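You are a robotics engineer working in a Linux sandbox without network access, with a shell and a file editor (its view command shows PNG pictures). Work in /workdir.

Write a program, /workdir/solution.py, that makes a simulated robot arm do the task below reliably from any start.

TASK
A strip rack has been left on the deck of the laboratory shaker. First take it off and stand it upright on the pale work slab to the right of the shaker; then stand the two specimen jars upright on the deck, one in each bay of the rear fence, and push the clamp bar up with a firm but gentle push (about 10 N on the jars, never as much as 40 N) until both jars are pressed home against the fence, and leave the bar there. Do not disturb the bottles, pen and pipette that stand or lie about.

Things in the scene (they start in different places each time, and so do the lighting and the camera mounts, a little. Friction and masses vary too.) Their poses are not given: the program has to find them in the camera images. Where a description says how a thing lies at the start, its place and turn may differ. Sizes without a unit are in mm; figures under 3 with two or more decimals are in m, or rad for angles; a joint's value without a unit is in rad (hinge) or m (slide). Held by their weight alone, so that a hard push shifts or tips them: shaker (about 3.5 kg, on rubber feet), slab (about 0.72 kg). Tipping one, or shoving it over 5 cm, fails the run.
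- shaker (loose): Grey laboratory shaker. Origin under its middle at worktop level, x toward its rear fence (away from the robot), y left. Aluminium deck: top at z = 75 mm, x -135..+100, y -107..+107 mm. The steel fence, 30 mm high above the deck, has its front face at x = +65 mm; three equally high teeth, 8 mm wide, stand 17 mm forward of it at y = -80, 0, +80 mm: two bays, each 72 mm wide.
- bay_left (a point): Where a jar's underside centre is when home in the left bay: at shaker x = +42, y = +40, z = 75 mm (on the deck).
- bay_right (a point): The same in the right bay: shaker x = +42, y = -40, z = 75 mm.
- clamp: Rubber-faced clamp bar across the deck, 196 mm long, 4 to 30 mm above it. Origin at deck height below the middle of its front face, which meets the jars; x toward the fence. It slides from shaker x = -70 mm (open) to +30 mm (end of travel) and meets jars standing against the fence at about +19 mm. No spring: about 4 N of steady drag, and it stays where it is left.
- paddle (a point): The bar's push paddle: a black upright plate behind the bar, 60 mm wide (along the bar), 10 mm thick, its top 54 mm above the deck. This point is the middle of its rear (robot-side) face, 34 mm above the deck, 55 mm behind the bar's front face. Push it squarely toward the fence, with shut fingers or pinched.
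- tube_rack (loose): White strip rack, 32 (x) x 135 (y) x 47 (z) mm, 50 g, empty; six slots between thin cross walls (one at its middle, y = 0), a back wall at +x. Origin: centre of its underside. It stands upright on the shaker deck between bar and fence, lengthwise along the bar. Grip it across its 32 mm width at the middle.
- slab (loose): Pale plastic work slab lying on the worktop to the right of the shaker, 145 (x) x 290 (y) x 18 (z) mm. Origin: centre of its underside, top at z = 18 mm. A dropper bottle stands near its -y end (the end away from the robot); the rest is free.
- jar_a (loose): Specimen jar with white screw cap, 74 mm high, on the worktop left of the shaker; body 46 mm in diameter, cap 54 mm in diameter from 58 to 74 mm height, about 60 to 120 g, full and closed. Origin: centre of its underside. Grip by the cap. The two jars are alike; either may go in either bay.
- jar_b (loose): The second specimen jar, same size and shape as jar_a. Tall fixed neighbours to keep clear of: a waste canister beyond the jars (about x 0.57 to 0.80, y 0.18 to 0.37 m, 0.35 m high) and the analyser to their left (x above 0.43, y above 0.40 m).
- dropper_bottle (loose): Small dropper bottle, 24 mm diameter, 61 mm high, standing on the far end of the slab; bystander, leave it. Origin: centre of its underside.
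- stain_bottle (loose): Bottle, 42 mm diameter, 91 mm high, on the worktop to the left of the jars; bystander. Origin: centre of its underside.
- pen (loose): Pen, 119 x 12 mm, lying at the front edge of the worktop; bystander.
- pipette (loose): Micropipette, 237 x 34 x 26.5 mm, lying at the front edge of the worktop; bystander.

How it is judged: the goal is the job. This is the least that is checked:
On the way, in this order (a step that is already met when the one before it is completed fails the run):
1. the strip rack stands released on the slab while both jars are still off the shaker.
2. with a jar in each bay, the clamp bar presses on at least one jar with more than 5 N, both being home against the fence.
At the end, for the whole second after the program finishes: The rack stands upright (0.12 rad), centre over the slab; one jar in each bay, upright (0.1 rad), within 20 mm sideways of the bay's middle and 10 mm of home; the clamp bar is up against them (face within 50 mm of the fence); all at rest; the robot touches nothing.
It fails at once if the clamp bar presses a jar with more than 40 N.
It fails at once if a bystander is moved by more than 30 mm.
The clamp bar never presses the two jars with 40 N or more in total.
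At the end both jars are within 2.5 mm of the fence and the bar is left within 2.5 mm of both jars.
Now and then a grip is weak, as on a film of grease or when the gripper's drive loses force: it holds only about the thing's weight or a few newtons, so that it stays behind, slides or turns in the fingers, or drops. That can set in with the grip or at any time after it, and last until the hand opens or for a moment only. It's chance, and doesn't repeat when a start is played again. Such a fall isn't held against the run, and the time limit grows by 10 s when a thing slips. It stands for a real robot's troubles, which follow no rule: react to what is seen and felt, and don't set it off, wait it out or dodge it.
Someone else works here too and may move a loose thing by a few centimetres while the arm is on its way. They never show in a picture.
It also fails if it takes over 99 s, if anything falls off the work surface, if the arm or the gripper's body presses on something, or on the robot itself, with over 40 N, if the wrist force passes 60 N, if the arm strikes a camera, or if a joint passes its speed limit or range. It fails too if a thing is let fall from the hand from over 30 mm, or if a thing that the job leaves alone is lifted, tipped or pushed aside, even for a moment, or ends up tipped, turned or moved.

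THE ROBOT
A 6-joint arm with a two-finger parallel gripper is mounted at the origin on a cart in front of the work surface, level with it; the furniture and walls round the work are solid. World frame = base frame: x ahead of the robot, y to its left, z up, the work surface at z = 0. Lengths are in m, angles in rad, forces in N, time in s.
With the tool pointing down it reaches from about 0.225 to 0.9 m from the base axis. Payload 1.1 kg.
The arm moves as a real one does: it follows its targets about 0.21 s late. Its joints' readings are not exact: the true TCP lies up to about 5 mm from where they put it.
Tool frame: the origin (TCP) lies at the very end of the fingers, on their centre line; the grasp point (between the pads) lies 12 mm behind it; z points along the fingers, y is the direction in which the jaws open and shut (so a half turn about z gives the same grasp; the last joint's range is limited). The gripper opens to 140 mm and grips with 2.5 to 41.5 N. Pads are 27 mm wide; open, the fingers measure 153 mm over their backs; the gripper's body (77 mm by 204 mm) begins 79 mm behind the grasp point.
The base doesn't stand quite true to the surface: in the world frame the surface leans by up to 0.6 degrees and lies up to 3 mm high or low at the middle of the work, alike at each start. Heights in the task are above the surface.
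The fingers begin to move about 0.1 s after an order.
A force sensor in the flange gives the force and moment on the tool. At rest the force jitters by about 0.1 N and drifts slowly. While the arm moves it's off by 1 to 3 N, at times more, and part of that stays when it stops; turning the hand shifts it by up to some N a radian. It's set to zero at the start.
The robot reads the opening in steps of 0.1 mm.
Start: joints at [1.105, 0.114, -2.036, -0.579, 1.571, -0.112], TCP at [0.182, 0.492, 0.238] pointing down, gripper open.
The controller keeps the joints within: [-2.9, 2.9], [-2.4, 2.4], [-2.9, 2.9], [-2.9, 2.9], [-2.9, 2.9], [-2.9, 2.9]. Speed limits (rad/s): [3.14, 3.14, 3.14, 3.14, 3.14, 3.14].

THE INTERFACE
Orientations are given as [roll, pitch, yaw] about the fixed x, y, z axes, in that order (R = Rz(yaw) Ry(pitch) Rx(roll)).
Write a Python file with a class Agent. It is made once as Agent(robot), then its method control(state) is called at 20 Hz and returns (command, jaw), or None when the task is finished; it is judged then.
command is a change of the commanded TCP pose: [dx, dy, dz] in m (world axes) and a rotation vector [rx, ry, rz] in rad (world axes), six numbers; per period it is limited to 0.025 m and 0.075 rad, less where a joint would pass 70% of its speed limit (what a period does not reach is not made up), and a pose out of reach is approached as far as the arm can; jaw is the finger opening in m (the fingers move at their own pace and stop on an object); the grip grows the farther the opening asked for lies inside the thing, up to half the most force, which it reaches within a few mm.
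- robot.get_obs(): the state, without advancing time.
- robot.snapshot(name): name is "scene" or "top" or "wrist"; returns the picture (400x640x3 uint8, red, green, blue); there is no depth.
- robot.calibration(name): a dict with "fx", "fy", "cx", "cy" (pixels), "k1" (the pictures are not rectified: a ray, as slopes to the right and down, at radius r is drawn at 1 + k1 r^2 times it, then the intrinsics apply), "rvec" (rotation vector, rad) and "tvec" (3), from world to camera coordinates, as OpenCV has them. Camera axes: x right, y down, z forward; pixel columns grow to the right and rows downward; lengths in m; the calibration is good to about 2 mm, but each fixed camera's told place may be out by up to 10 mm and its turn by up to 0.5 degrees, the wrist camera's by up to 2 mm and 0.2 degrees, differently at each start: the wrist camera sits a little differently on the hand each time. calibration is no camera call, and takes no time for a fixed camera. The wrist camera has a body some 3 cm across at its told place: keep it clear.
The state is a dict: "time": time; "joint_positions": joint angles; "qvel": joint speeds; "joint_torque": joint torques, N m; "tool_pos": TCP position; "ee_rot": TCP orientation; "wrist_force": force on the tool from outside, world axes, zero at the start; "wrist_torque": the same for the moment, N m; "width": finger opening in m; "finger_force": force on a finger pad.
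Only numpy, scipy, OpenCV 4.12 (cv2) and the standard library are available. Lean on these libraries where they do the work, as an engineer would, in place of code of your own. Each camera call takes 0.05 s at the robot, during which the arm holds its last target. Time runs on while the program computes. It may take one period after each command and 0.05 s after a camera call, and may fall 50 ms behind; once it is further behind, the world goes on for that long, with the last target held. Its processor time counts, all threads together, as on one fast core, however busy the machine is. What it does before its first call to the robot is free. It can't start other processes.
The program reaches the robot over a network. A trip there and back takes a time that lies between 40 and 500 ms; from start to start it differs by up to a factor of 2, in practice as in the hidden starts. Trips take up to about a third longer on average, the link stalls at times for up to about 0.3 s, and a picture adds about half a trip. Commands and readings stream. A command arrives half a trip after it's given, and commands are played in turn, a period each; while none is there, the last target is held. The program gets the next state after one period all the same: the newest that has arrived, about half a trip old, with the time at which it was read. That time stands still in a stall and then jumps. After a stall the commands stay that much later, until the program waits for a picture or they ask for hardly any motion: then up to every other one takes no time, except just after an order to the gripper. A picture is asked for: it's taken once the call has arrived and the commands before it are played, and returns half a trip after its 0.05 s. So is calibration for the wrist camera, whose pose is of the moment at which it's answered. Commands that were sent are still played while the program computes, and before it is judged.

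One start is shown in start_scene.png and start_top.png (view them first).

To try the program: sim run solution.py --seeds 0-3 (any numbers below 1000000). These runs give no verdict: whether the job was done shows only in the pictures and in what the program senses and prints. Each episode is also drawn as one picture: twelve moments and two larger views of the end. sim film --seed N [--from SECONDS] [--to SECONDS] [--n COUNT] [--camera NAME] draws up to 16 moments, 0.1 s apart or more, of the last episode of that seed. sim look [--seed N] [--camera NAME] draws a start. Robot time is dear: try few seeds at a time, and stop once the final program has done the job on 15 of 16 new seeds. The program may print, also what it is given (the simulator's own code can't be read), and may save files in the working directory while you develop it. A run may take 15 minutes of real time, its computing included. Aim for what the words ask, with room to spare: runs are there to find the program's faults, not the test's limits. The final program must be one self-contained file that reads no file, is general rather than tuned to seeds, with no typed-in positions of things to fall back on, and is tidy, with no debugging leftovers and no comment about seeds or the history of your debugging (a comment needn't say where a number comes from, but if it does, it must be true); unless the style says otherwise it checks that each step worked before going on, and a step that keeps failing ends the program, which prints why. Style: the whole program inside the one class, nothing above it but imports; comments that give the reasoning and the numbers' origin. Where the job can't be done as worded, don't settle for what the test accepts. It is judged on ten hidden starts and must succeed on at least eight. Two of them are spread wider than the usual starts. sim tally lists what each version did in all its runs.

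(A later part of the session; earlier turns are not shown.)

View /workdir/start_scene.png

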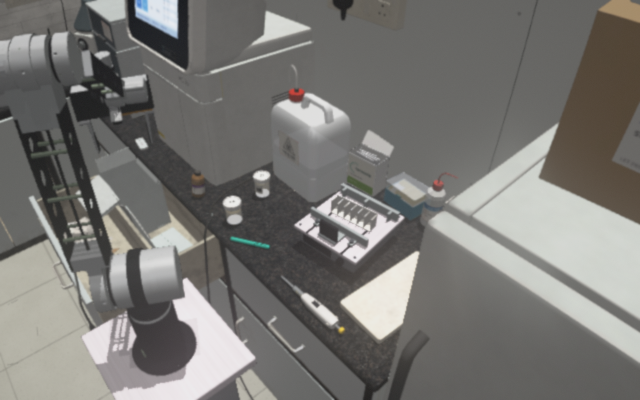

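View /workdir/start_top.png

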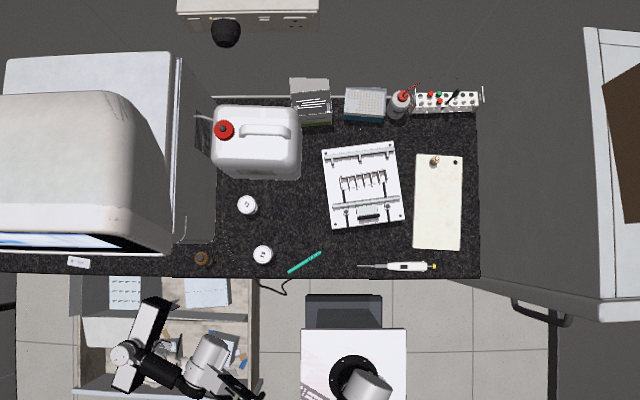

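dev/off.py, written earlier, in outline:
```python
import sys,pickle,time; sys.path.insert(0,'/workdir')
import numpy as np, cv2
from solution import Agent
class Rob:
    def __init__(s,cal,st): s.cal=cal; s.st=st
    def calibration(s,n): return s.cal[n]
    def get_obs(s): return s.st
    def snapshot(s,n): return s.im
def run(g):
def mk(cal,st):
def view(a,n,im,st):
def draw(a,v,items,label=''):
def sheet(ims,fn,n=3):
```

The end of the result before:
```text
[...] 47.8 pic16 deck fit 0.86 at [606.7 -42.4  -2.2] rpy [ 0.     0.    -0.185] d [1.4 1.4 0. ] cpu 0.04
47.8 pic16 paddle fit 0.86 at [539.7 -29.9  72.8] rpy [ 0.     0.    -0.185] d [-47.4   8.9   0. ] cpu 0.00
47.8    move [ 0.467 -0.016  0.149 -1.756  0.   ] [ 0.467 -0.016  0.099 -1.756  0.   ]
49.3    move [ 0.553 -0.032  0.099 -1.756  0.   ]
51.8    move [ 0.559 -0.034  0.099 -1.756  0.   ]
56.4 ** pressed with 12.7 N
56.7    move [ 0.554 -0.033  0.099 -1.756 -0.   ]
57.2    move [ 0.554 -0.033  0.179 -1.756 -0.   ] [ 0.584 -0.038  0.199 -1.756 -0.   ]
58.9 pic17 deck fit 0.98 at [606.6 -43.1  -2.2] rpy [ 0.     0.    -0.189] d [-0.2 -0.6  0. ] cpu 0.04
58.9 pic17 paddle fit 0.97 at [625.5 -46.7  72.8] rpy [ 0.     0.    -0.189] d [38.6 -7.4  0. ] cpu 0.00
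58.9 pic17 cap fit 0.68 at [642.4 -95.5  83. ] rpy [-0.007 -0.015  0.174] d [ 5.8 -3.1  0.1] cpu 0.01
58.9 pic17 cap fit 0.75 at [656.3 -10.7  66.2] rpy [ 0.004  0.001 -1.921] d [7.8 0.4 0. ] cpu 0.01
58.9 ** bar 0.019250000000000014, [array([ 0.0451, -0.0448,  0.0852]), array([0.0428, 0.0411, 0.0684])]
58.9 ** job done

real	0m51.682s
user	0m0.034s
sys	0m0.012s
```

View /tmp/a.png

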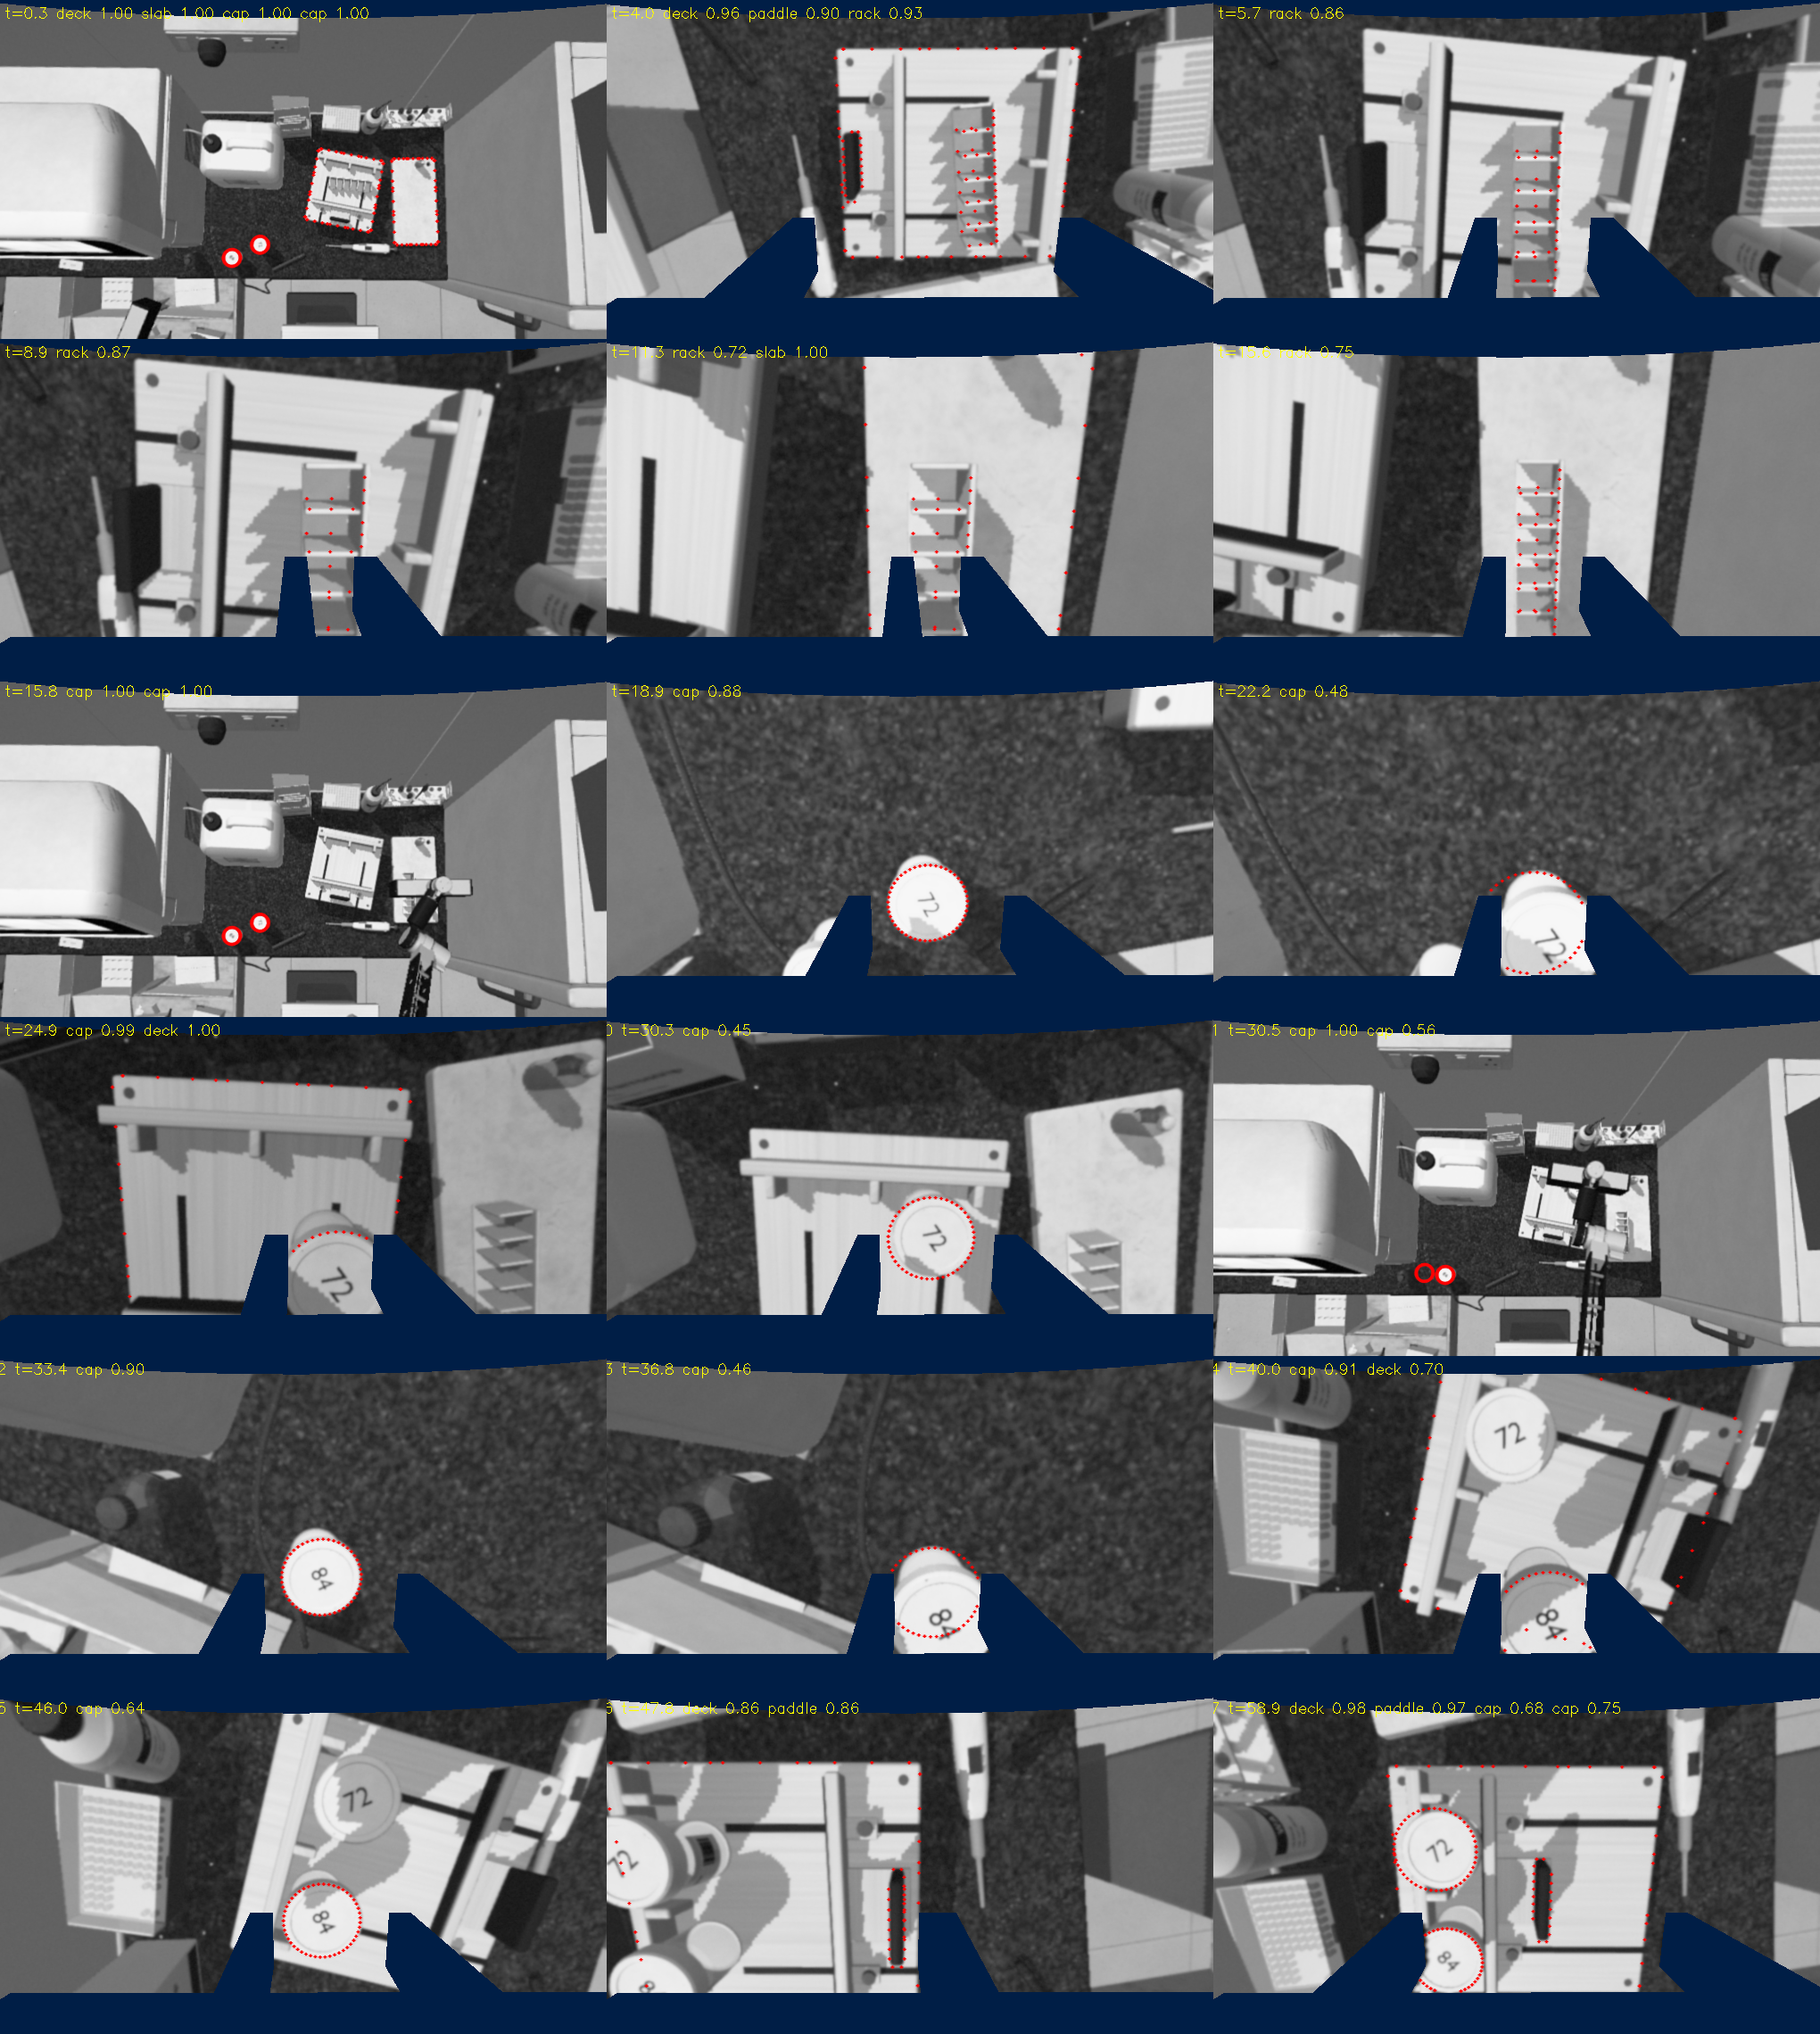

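```bash
cd /workdir; cat > dev/lg.py <<'E'
from off import *
D,a=load(sys.argv[1]); k=int(sys.argv[4]) if len(sys.argv)>4 else 1
for st,p,j,c in D['log'][::k]:
    if float(sys.argv[2])<=st['time']<=float(sys.argv[3]):
        print(f"{st['time']:.2f}",(1000*p[:3]).round(1),(1000*st['tool_pos']).round(1),'F',st['wrist_force'].round(1),f"jaw {1000*j:.0f} w {1000*st['width']:.1f} ff {st['finger_force']:.1f}")
E
python3 dev/lg.py 11 6.6 8.4 2; echo; python3 dev/lg.py 11 12 14.3 2; echo; python3 dev/lg.py 11 20.2 22.4 2;echo; python3 dev/lg.py 11 27.2 29.2 2; echo; python3 dev/lg.py 11 49 57.4 2
```

View /workdir/pics/film_5_11.png

```text
6.63 [605.5 -58.4 106.8] [605.5 -58.4 123.6] F [0.1 0.7 0.4] jaw 56 w 56.0 ff 0.0
6.72 [605.5 -58.4 106.8] [605.4 -58.4 117.8] F [ 1.1 -0.2 -0.6] jaw 56 w 56.0 ff 0.0
6.83 [605.5 -58.4 106.8] [605.3 -58.4 111.9] F [ 1.2  0.7 -0.2] jaw 56 w 56.0 ff 0.0
6.93 [605.5 -58.4 106.8] [605.3 -58.4 108.4] F [1.3 0.1 0.3] jaw 56 w 56.0 ff 0.0
7.03 [605.5 -58.4 106.8] [605.4 -58.4 107.3] F [0.4 0.2 0.6] jaw 56 w 56.0 ff 0.0
7.13 [605.5 -58.4 106.8] [605.6 -58.4 106.9] F [0.3 0.1 0.8] jaw 22 w 56.0 ff 0.0
7.23 [605.5 -58.4 106.8] [605.6 -58.4 106.7] F [0.2 0.1 0.6] jaw 22 w 56.0 ff 0.0
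7.33 [605.5 -58.4 106.8] [605.5 -58.4 106.6] F [0.3 0.1 0.6] jaw 22 w 56.0 ff 0.0
7.43 [605.5 -58.4 106.8] [605.5 -58.4 106.5] F [ 0.5 -0.1  0.7] jaw 22 w 47.2 ff 0.0
7.53 [605.5 -58.4 106.8] [605.5 -58.4 106.4] F [ 0.5 -0.1 -0.1] jaw 22 w 30.7 ff 20.8
7.63 [605.5 -58.4 107.5] [605.5 -58.4 106.4] F [ 0.4 -0.1  1.3] jaw 22 w 30.5 ff 20.7
7.73 [605.5 -58.4 111.1] [605.5 -58.4 106.4] F [ 0.6 -0.1  1.2] jaw 22 w 30.5 ff 20.7
7.83 [605.5 -58.4 117.5] [605.5 -58.4 106.4] F [ 0.6 -0.1  1.4] jaw 22 w 30.5 ff 20.7
7.93 [605.5 -58.4 124.7] [605.5 -58.4 106.4] F [ 0.7 -0.2  0.8] jaw 22 w 30.5 ff 20.7
8.03 [605.5 -58.4 129.7] [604.3 -58.2 107.2] F [ 0.1 -0.4 -0.6] jaw 22 w 30.5 ff 20.7
8.12 [605.5 -58.4 131.8] [604.1 -58.2 111.2] F [ 1.  -0.6 -0.8] jaw 22 w 30.5 ff 20.7
8.23 [605.5 -58.4 131.8] [605.  -58.3 118.8] F [ 0.4 -0.7 -0.4] jaw 22 w 30.5 ff 20.7
8.33 [605.5 -58.4 131.8] [605.6 -58.4 125.1] F [ 0.7 -0.6 -0.6] jaw 22 w 30.5 ff 20.7

12.04 [ 509.3 -253.9   58.6] [ 523.2 -254.7   71.4] F [-2.   2.2  0. ] jaw 22 w 30.5 ff 20.7
12.13 [ 509.3 -253.9   54.7] [ 517.9 -254.6   70.2] F [-1.5  1.9  0.6] jaw 22 w 30.5 ff 20.7
12.23 [ 509.3 -253.9   53. ] [ 513.6 -254.5   67.5] F [-2.   1.6  0.4] jaw 22 w 30.5 ff 20.7
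12.33 [ 509.3 -253.9   53. ] [ 511.2 -254.4   63.2] F [-1.6  1.1 -0.1] jaw 22 w 30.5 ff 20.7
12.44 [ 509.3 -253.9   53. ] [ 509.8 -254.1   57.8] F [-1.8  2.1 -0.1] jaw 22 w 30.5 ff 20.7
12.53 [ 509.3 -253.9   53. ] [ 509.3 -253.9   54.8] F [-2.6  1.4 -0.1] jaw 22 w 30.5 ff 20.7
12.64 [ 509.3 -253.9   53. ] [ 509.2 -254.    53.4] F [-2.   1.7 -0.3] jaw 22 w 30.5 ff 20.7
12.74 [ 509.3 -253.9   52.6] [ 509.3 -254.    53.1] F [-1.7  1.6 -0.6] jaw 22 w 30.5 ff 20.7
12.82 [ 509.3 -253.9   51.8] [ 509.3 -254.    53. ] F [-1.7  1.6 -0.5] jaw 22 w 30.5 ff 20.7
12.93 [ 509.3 -253.9   51. ] [ 509.2 -254.    52.9] F [-2.   1.8 -0.4] jaw 22 w 30.5 ff 20.7
13.03 [ 509.3 -253.9   50.2] [ 509.2 -254.    52.7] F [-1.9  1.6 -0.3] jaw 22 w 30.5 ff 20.7
13.11 [ 509.3 -253.9   49.4] [ 509.2 -254.    52.2] F [-1.9  2.  -0. ] jaw 22 w 30.5 ff 20.7
13.24 [ 509.3 -253.9   48.6] [ 509.2 -254.    51.2] F [-2.7  2.1  0.5] jaw 22 w 30.5 ff 20.7
13.34 [ 509.3 -253.9   47.8] [ 509.5 -254.2   50.9] F [-3.2  2.3  2.8] jaw 22 w 30.5 ff 20.8
13.44 [ 509.3 -253.9   49.8] [ 509.8 -254.4   50.9] F [-3.9  2.9  6.4] jaw 47 w 30.5 ff 20.8
13.54 [ 509.3 -253.9   49.8] [ 510.1 -254.7   50.8] F [-4.9  3.6 10.1] jaw 47 w 30.5 ff 20.8
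13.62 [ 509.3 -253.9   49.8] [ 510.5 -254.9   50.8] F [-6.2  3.5 12.8] jaw 47 w 30.5 ff 20.8
13.74 [ 509.3 -253.9   49.8] [ 510.5 -254.8   50.5] F [-1.3  0.9  1.4] jaw 47 w 31.4 ff 0.0
13.82 [ 509.3 -253.9   49.8] [ 509.4 -254.2   49.4] F [-2.9  1.8  0.4] jaw 47 w 41.5 ff 0.0
13.93 [ 509.3 -253.9   49.8] [ 509.2 -254.    49.1] F [-2.4  2.2  0.4] jaw 47 w 46.1 ff 0.0
14.03 [ 509.3 -253.9   50.8] [ 509.1 -253.9   49. ] F [-2.3  2.   0.3] jaw 47 w 46.5 ff 0.0
14.14 [ 509.3 -253.9   56.2] [ 509.  -253.9   48.9] F [-2.1  1.9  0.4] jaw 47 w 46.5 ff 0.0
14.22 [ 509.3 -253.9   65.8] [ 508.9 -253.9   48.9] F [-2.2  1.9  0.3] jaw 47 w 46.5 ff 0.0

20.20 [412.9 225.8  43.8] [412.7 225.8  46.4] F [-1.6  2.5  0.6] jaw 78 w 78.0 ff 0.0
20.29 [412.9 225.8  43.8] [412.8 225.9  45. ] F [-2.1  3.   0.4] jaw 78 w 78.0 ff 0.0
20.39 [412.9 225.8  43.8] [413.  226.   44.5] F [-2.2  2.7  0.1] jaw 78 w 78.0 ff 0.0
20.49 [412.9 225.8  43.8] [413.  226.   44.3] F [-2.3  2.7 -0. ] jaw 44 w 78.0 ff 0.0
20.59 [412.9 225.8  43.8] [413.  226.   44.2] F [-2.1  2.6  0.2] jaw 44 w 78.0 ff 0.0
20.69 [412.9 225.8  43.8] [412.9 226.   44. ] F [-2.4  2.6  0.2] jaw 44 w 75.5 ff 0.0
20.80 [412.9 225.8  43.8] [412.9 226.   43.9] F [-2.3  2.8  0.5] jaw 44 w 56.2 ff 0.0
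20.90 [412.9 225.8  43.8] [412.9 226.   43.9] F [-2.8  2.4  1.1] jaw 44 w 52.0 ff 20.7
21.00 [412.9 225.8  46. ] [412.9 226.   43.9] F [-2.7  2.4  1.7] jaw 44 w 52.0 ff 20.7
21.09 [412.9 225.8  51. ] [412.9 226.   43.9] F [-2.6  2.4  1.8] jaw 44 w 52.0 ff 20.7
21.20 [412.9 225.8  58.1] [412.9 226.   43.9] F [-2.7  2.4  1.6] jaw 44 w 52.0 ff 20.7
21.29 [412.9 225.8  64.5] [412.4 225.8  44.2] F [-2.   2.3 -1. ] jaw 44 w 52.0 ff 20.7
21.39 [412.9 225.8  68.1] [411.7 225.5  46.9] F [-2.1  2.3 -1.1] jaw 44 w 52.0 ff 20.7
21.50 [412.9 225.8  68.8] [411.6 225.5  53. ] F [-2.   2.2 -1.3] jaw 44 w 52.0 ff 20.7
21.59 [412.9 225.8  68.8] [412.4 225.8  59.2] F [-2.6  2.3 -1.1] jaw 44 w 52.0 ff 20.7
21.70 [412.9 225.8  68.8] [413.  226.   64.9] F [-2.5  2.9 -0.7] jaw 44 w 52.0 ff 20.7
21.79 [412.9 225.8  68.8] [413.  226.   67.3] F [-2.1  2.9 -0.6] jaw 44 w 52.0 ff 20.8
21.89 [412.9 225.8  68.8] [412.8 226.   68.1] F [-2.2  2.8 -1. ] jaw 44 w 52.0 ff 20.8
21.99 [413.5 224.6  70.5] [412.7 225.9  68.2] F [-2.3  2.8 -0.8] jaw 44 w 52.0 ff 20.7

27.25 [628.7 -92.6 116.6] [632.4 -93.7 121.7] F [-4.2  2.8 12.9] jaw 44 w 52.0 ff 20.7
27.35 [628.7 -92.6 116.6] [632.4 -93.7 121.7] F [-4.5  2.8 12.8] jaw 44 w 52.0 ff 20.7
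27.43 [628.7 -92.6 116.6] [632.4 -93.7 121.7] F [-4.4  3.  12.9] jaw 44 w 52.0 ff 20.7
27.54 [628.7 -92.6 116.6] [632.4 -93.7 121.7] F [-4.4  2.8 12.7] jaw 44 w 52.0 ff 20.7
27.64 [628.7 -92.6 116.6] [632.4 -93.7 121.7] F [-4.4  2.8 12.9] jaw 44 w 52.0 ff 20.8
27.75 [628.7 -92.6 116.2] [632.4 -93.7 121.7] F [-4.4  2.8 13. ] jaw 44 w 52.0 ff 20.7
27.85 [628.7 -92.6 115.4] [632.4 -93.7 121.7] F [-4.4  2.9 12.6] jaw 44 w 52.0 ff 20.7
27.95 [628.7 -92.6 114.6] [632.4 -93.7 121.7] F [-4.4  2.8 12.7] jaw 44 w 52.0 ff 20.7
28.04 [628.7 -92.6 113.8] [632.6 -93.8 121.7] F [-4.4  2.7 13.4] jaw 44 w 52.0 ff 20.7
28.15 [628.7 -92.6 113. ] [633.  -93.9 121.7] F [-5.4  3.  16. ] jaw 44 w 52.0 ff 20.7
28.25 [628.7 -92.6 115. ] [633.5 -93.9 121.6] F [-5.3  3.1 17.3] jaw 68 w 52.0 ff 20.7
28.34 [628.7 -92.6 115. ] [634.  -94.1 121.6] F [-5.4  3.3 18.5] jaw 68 w 52.0 ff 20.7
28.45 [628.7 -92.6 115. ] [634.4 -94.1 121.6] F [-5.8  3.4 18.8] jaw 68 w 52.0 ff 20.8
28.55 [628.7 -92.6 115. ] [631.1 -93.4 117.7] F [-3.   2.6 -0.4] jaw 68 w 60.8 ff 0.0
28.64 [628.7 -92.6 115. ] [629.  -92.9 114.7] F [-2.1  2.3 -0.1] jaw 68 w 67.0 ff 0.0
28.75 [628.7 -92.6 115. ] [628.7 -92.8 114.3] F [-2.   2.   0.4] jaw 68 w 67.8 ff 0.0
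28.85 [628.7 -92.6 116.1] [628.6 -92.8 114.2] F [-2.   1.9  0.4] jaw 68 w 68.0 ff 0.0
28.95 [628.7 -92.6 121.4] [628.5 -92.8 114.2] F [-2.   2.   0.5] jaw 68 w 68.0 ff 0.0
29.05 [628.7 -92.6 131.1] [628.5 -92.8 114.1] F [-2.1  1.8  0.6] jaw 68 w 68.0 ff 0.0
29.14 [628.7 -92.6 145. ] [628.  -92.7 114.2] F [-2.1  2.   0.1] jaw 68 w 68.0 ff 0.0

49.08 [467.4 -16.4  98.8] [467.1 -16.3 102.4] F [0.3 4.7 0.7] jaw 0 w 0.4 ff 0.0
49.17 [467.4 -16.4  98.8] [467.1 -16.3 100.4] F [0.5 4.7 0.5] jaw 0 w 0.4 ff 0.0
49.28 [467.4 -16.4  98.8] [467.3 -16.4  99.6] F [0.4 5.1 0.6] jaw 0 w 0.4 ff 0.0
49.38 [468.5 -16.6  98.8] [467.4 -16.4  99.4] F [0.4 4.9 0.5] jaw 0 w 0.4 ff 0.0
49.47 [470.9 -17.   98.8] [467.4 -16.4  99.3] F [0.5 5.2 0.8] jaw 0 w 0.4 ff 0.0
49.58 [474.8 -17.7  98.8] [467.3 -16.4  99.1] F [0.2 4.9 0.7] jaw 0 w 0.4 ff 0.0
49.68 [479.7 -18.7  98.8] [467.3 -16.3  98.6] F [-0.3  4.7  0.6] jaw 0 w 0.4 ff 0.0
49.77 [484.6 -19.6  98.8] [468.9 -16.6  98.6] F [-0.3  4.9  0.3] jaw 0 w 0.4 ff 0.0
49.88 [489.5 -20.5  98.8] [472.  -17.1  98.7] F [-0.3  4.8  0.3] jaw 0 w 0.4 ff 0.0
49.98 [494.5 -21.4  98.8] [476.2 -17.8  98.8] F [0.1 4.6 0.1] jaw 0 w 0.4 ff 0.0
50.07 [499.4 -22.3  98.8] [480.1 -18.5  98.7] F [-4.   4.7  5.4] jaw 0 w 0.4 ff 2.3
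50.18 [504.3 -23.3  98.8] [485.4 -19.5  98.7] F [-4.6  3.9  3.9] jaw 0 w 0.4 ff 2.3
50.27 [509.2 -24.2  98.8] [490.  -20.4  98.7] F [-4.5  3.4  4.4] jaw 0 w 0.4 ff 2.3
50.38 [514.1 -25.1  98.8] [495.  -21.4  98.8] F [-4.5  4.1  4.2] jaw 0 w 0.4 ff 2.3
50.48 [519.  -26.   98.8] [500.  -22.3  98.8] F [-4.1  4.2  3.7] jaw 0 w 0.4 ff 2.3
50.58 [523.9 -26.9  98.8] [505.4 -23.4  98.8] F [-4.   4.3  4.2] jaw 0 w 0.4 ff 2.3
50.68 [528.9 -27.9  98.8] [510.3 -24.3  98.8] F [-4.5  4.5  4.6] jaw 0 w 0.4 ff 2.3
50.78 [533.8 -28.8  98.8] [515.2 -25.3  98.8] F [-4.8  4.1  4.3] jaw 0 w 0.4 ff 2.3
50.88 [538.7 -29.7  98.8] [520.2 -26.3  98.8] F [-4.8  3.7  3.8] jaw 0 w 0.4 ff 2.3
50.98 [543.6 -30.6  98.8] [524.7 -27.1  98.8] F [-4.7  3.5  3.8] jaw 0 w 0.4 ff 2.3
51.08 [548.1 -31.5  98.8] [530.  -28.2  98.8] F [-3.9  4.   3.4] jaw 0 w 0.4 ff 2.3
51.17 [551.2 -32.   98.8] [534.1 -29.   98.8] F [-5.5  3.4  4. ] jaw 0 w 0.4 ff 2.3
51.28 [552.8 -32.4  98.8] [539.8 -30.1  98.8] F [-4.5  3.9  3.9] jaw 0 w 0.4 ff 2.3
51.38 [553.2 -32.4  98.8] [544.1 -30.9  98.8] F [-4.5  3.4  4.1] jaw 0 w 0.4 ff 2.2
51.48 [553.2 -32.4  98.8] [548.2 -31.7  98.9] F [-5.2  3.   3.4] jaw 0 w 0.4 ff 2.2
51.58 [553.2 -32.4  98.8] [550.7 -32.2  98.9] F [-5.2  3.   4.1] jaw 0 w 0.4 ff 2.1
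51.68 [553.2 -32.4  98.8] [552.  -32.4  98.8] F [-5.   2.4  3.7] jaw 0 w 0.4 ff 2.1
51.78 [553.2 -32.4  98.8] [552.5 -32.5  98.9] F [-4.6  2.5  3.5] jaw 0 w 0.4 ff 2.1
51.88 [553.4 -32.5  98.8] [552.7 -32.6  98.9] F [-5.1  2.5  3.2] jaw 0 w 0.4 ff 2.1
51.98 [553.8 -32.5  98.8] [552.8 -32.6  98.9] F [-5.1  2.2  3.1] jaw 0 w 0.4 ff 2.1
52.07 [554.3 -32.6  98.8] [552.9 -32.6  98.9] F [-4.9  2.6  3.4] jaw 0 w 0.4 ff 2.1
52.17 [554.9 -32.7  98.8] [553.  -32.6  98.9] F [-4.6  2.6  3.2] jaw 0 w 0.4 ff 2.1
52.28 [555.5 -32.9  98.8] [553.3 -32.7  98.9] F [-4.9  2.3  3.4] jaw 0 w 0.4 ff 2.1
52.38 [556.1 -33.   98.8] [553.7 -32.7  98.9] F [-4.5  2.   3.1] jaw 0 w 0.4 ff 2.1
52.48 [556.7 -33.1  98.8] [554.2 -32.8  98.8] F [-4.4  2.5  2.5] jaw 0 w 0.4 ff 2.1
52.58 [557.3 -33.2  98.8] [554.8 -32.9  98.8] F [-4.4  2.4  2.8] jaw 0 w 0.4 ff 2.1
52.68 [557.9 -33.3  98.8] [555.3 -33.1  98.8] F [-4.5  2.7  2.7] jaw 0 w 0.4 ff 2.1
52.77 [558.4 -33.4  98.8] [555.9 -33.2  98.8] F [-4.6  2.4  3.2] jaw 0 w 0.4 ff 2.1
52.88 [558.8 -33.5  98.8] [556.5 -33.3  98.8] F [-4.3  2.4  3.1] jaw 0 w 0.4 ff 2.1
52.98 [559.  -33.5  98.8] [557.1 -33.4  98.8] F [-4.5  2.4  3.3] jaw 0 w 0.4 ff 2.1
53.08 [559.1 -33.5  98.8] [557.6 -33.5  98.8] F [-4.7  2.5  3.6] jaw 0 w 0.4 ff 2.2
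53.17 [559.4 -33.6  98.8] [558.1 -33.6  98.8] F [-4.6  2.3  3.7] jaw 0 w 0.4 ff 2.2
53.27 [559.6 -33.6  98.8] [558.4 -33.6  98.8] F [-4.6  2.2  3.9] jaw 0 w 0.4 ff 2.2
53.38 [559.9 -33.7  98.8] [558.6 -33.7  98.8] F [-4.7  2.3  3.8] jaw 0 w 0.4 ff 2.2
53.48 [560.2 -33.7  98.8] [558.8 -33.7  98.9] F [-5.3  2.3  3.9] jaw 0 w 0.4 ff 2.2
53.58 [560.5 -33.8  98.8] [559.1 -33.8  98.8] F [-5.   2.3  3.9] jaw 0 w 0.4 ff 2.2
53.58 [560.8 -33.8  98.8] [559.1 -33.8  98.8] F [-5.   2.3  3.9] jaw 0 w 0.4 ff 2.2
53.58 [561.1 -33.9  98.8] [559.1 -33.8  98.8] F [-5.   2.3  3.9] jaw 0 w 0.4 ff 2.2
53.88 [561.4 -34.   98.8] [559.8 -33.9  98.8] F [-5.1  2.6  3.6] jaw 0 w 0.4 ff 2.2
53.98 [561.7 -34.   98.8] [559.9 -33.9  98.8] F [-5.1  2.5  3.9] jaw 0 w 0.4 ff 2.2
54.08 [562.  -34.1  98.8] [560.  -34.   98.9] F [-5.   2.6  3.8] jaw 0 w 0.4 ff 2.2
54.18 [562.3 -34.1  98.8] [560.2 -34.   98.8] F [-4.8  2.6  3.8] jaw 0 w 0.4 ff 2.2
54.28 [562.6 -34.2  98.8] [560.5 -34.1  98.8] F [-4.9  2.8  3.8] jaw 0 w 0.4 ff 2.2
54.38 [562.9 -34.2  98.8] [560.8 -34.1  98.8] F [-4.7  2.6  3.5] jaw 0 w 0.4 ff 2.2
54.48 [563.2 -34.3  98.8] [561.1 -34.2  98.8] F [-4.5  2.5  3.8] jaw 0 w 0.4 ff 2.2
54.58 [563.5 -34.3  98.8] [561.4 -34.2  98.9] F [-5.   2.6  3.9] jaw 0 w 0.4 ff 2.2
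54.68 [563.8 -34.4  98.8] [561.7 -34.3  98.9] F [-4.5  2.3  3.9] jaw 0 w 0.4 ff 2.2
54.78 [564.1 -34.5  98.8] [562.  -34.4  98.9] F [-4.9  2.2  3.7] jaw 0 w 0.4 ff 2.2
54.88 [564.4 -34.5  98.8] [562.3 -34.4  98.8] F [-4.7  2.3  3.6] jaw 0 w 0.4 ff 2.2
54.98 [564.7 -34.6  98.8] [562.5 -34.5  98.8] F [-5.   2.4  3.9] jaw 0 w 0.4 ff 2.2
55.08 [565.  -34.6  98.8] [562.9 -34.5  98.9] F [-4.9  2.4  3.6] jaw 0 w 0.4 ff 2.2
55.18 [565.3 -34.7  98.8] [563.1 -34.6  98.9] F [-5.   2.6  3.7] jaw 0 w 0.4 ff 2.2
55.28 [565.5 -34.7  98.8] [563.4 -34.6  98.9] F [-4.9  2.4  3.7] jaw 0 w 0.4 ff 2.2
55.38 [565.8 -34.8  98.8] [563.7 -34.7  98.8] F [-5.   2.3  3.6] jaw 0 w 0.4 ff 2.2
55.48 [566.1 -34.8  98.8] [564.  -34.8  98.8] F [-5.1  2.7  4.1] jaw 0 w 0.4 ff 2.3
55.58 [566.4 -34.9  98.8] [564.2 -34.8  98.8] F [-6.5  2.5  5.3] jaw 0 w 0.4 ff 3.1
55.68 [566.7 -35.   98.8] [564.3 -34.8  98.8] F [-8.1  2.5  6.7] jaw 0 w 0.4 ff 3.9
55.78 [567.  -35.   98.8] [564.3 -34.8  98.8] F [-9.6  3.   8.1] jaw 0 w 0.4 ff 4.8
55.88 [566.3 -34.9  98.8] [564.4 -34.8  98.8] F [-11.1   3.1   9.2] jaw 0 w 0.4 ff 5.6
55.98 [566.3 -34.9  98.8] [564.4 -34.8  98.8] F [-12.9   3.4  10.7] jaw 0 w 0.4 ff 6.4
56.08 [566.3 -34.9  98.8] [564.5 -34.9  98.8] F [-14.8   3.8  12.4] jaw 0 w 0.4 ff 7.4
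56.17 [566.3 -34.9  98.8] [564.5 -34.9  98.8] F [-16.6   3.8  13.8] jaw 0 w 0.4 ff 8.3
56.27 [566.3 -34.9  98.8] [564.5 -34.9  98.7] F [-17.2   3.8  14.4] jaw 0 w 0.4 ff 8.7
56.38 [566.3 -34.9  98.8] [564.5 -34.9  98.7] F [-17.4   4.1  14.5] jaw 0 w 0.4 ff 8.7
56.48 [566.3 -34.9  98.8] [564.5 -34.9  98.7] F [-17.4   4.2  14.5] jaw 0 w 0.4 ff 8.7
56.57 [566.3 -34.9  98.8] [564.5 -34.9  98.7] F [-17.4   4.1  14.3] jaw 0 w 0.4 ff 8.7
56.68 [565.9 -34.8  98.8] [564.5 -34.9  98.7] F [-17.3   4.1  14.6] jaw 0 w 0.4 ff 8.7
56.77 [564.2 -34.5  98.8] [564.5 -34.9  98.7] F [-17.2   4.3  14.5] jaw 0 w 0.4 ff 8.7
56.88 [561.1 -33.9  98.8] [564.5 -34.9  98.7] F [-17.1   4.   14.4] jaw 0 w 0.4 ff 8.7
56.98 [557.7 -33.3  98.8] [564.5 -34.9  98.7] F [-17.3   4.1  14.4] jaw 0 w 0.4 ff 8.7
57.08 [555.4 -32.8  98.8] [564.4 -34.8  98.8] F [-8.9  2.9  8.4] jaw 0 w 0.4 ff 4.5
57.16 [554.5 -32.7  98.8] [564.1 -34.4  98.8] F [0.5 5.2 0.2] jaw 0 w 0.4 ff 0.0
57.28 [554.5 -32.7 105.3] [561.1 -33.7  98.4] F [0.6 4.9 0.2] jaw 0 w 0.4 ff 0.0
57.38 [554.5 -32.7 120.3] [558.2 -33.4  98.4] F [ 0.3  4.5 -0. ] jaw 0 w 0.4 ff 0.0
```

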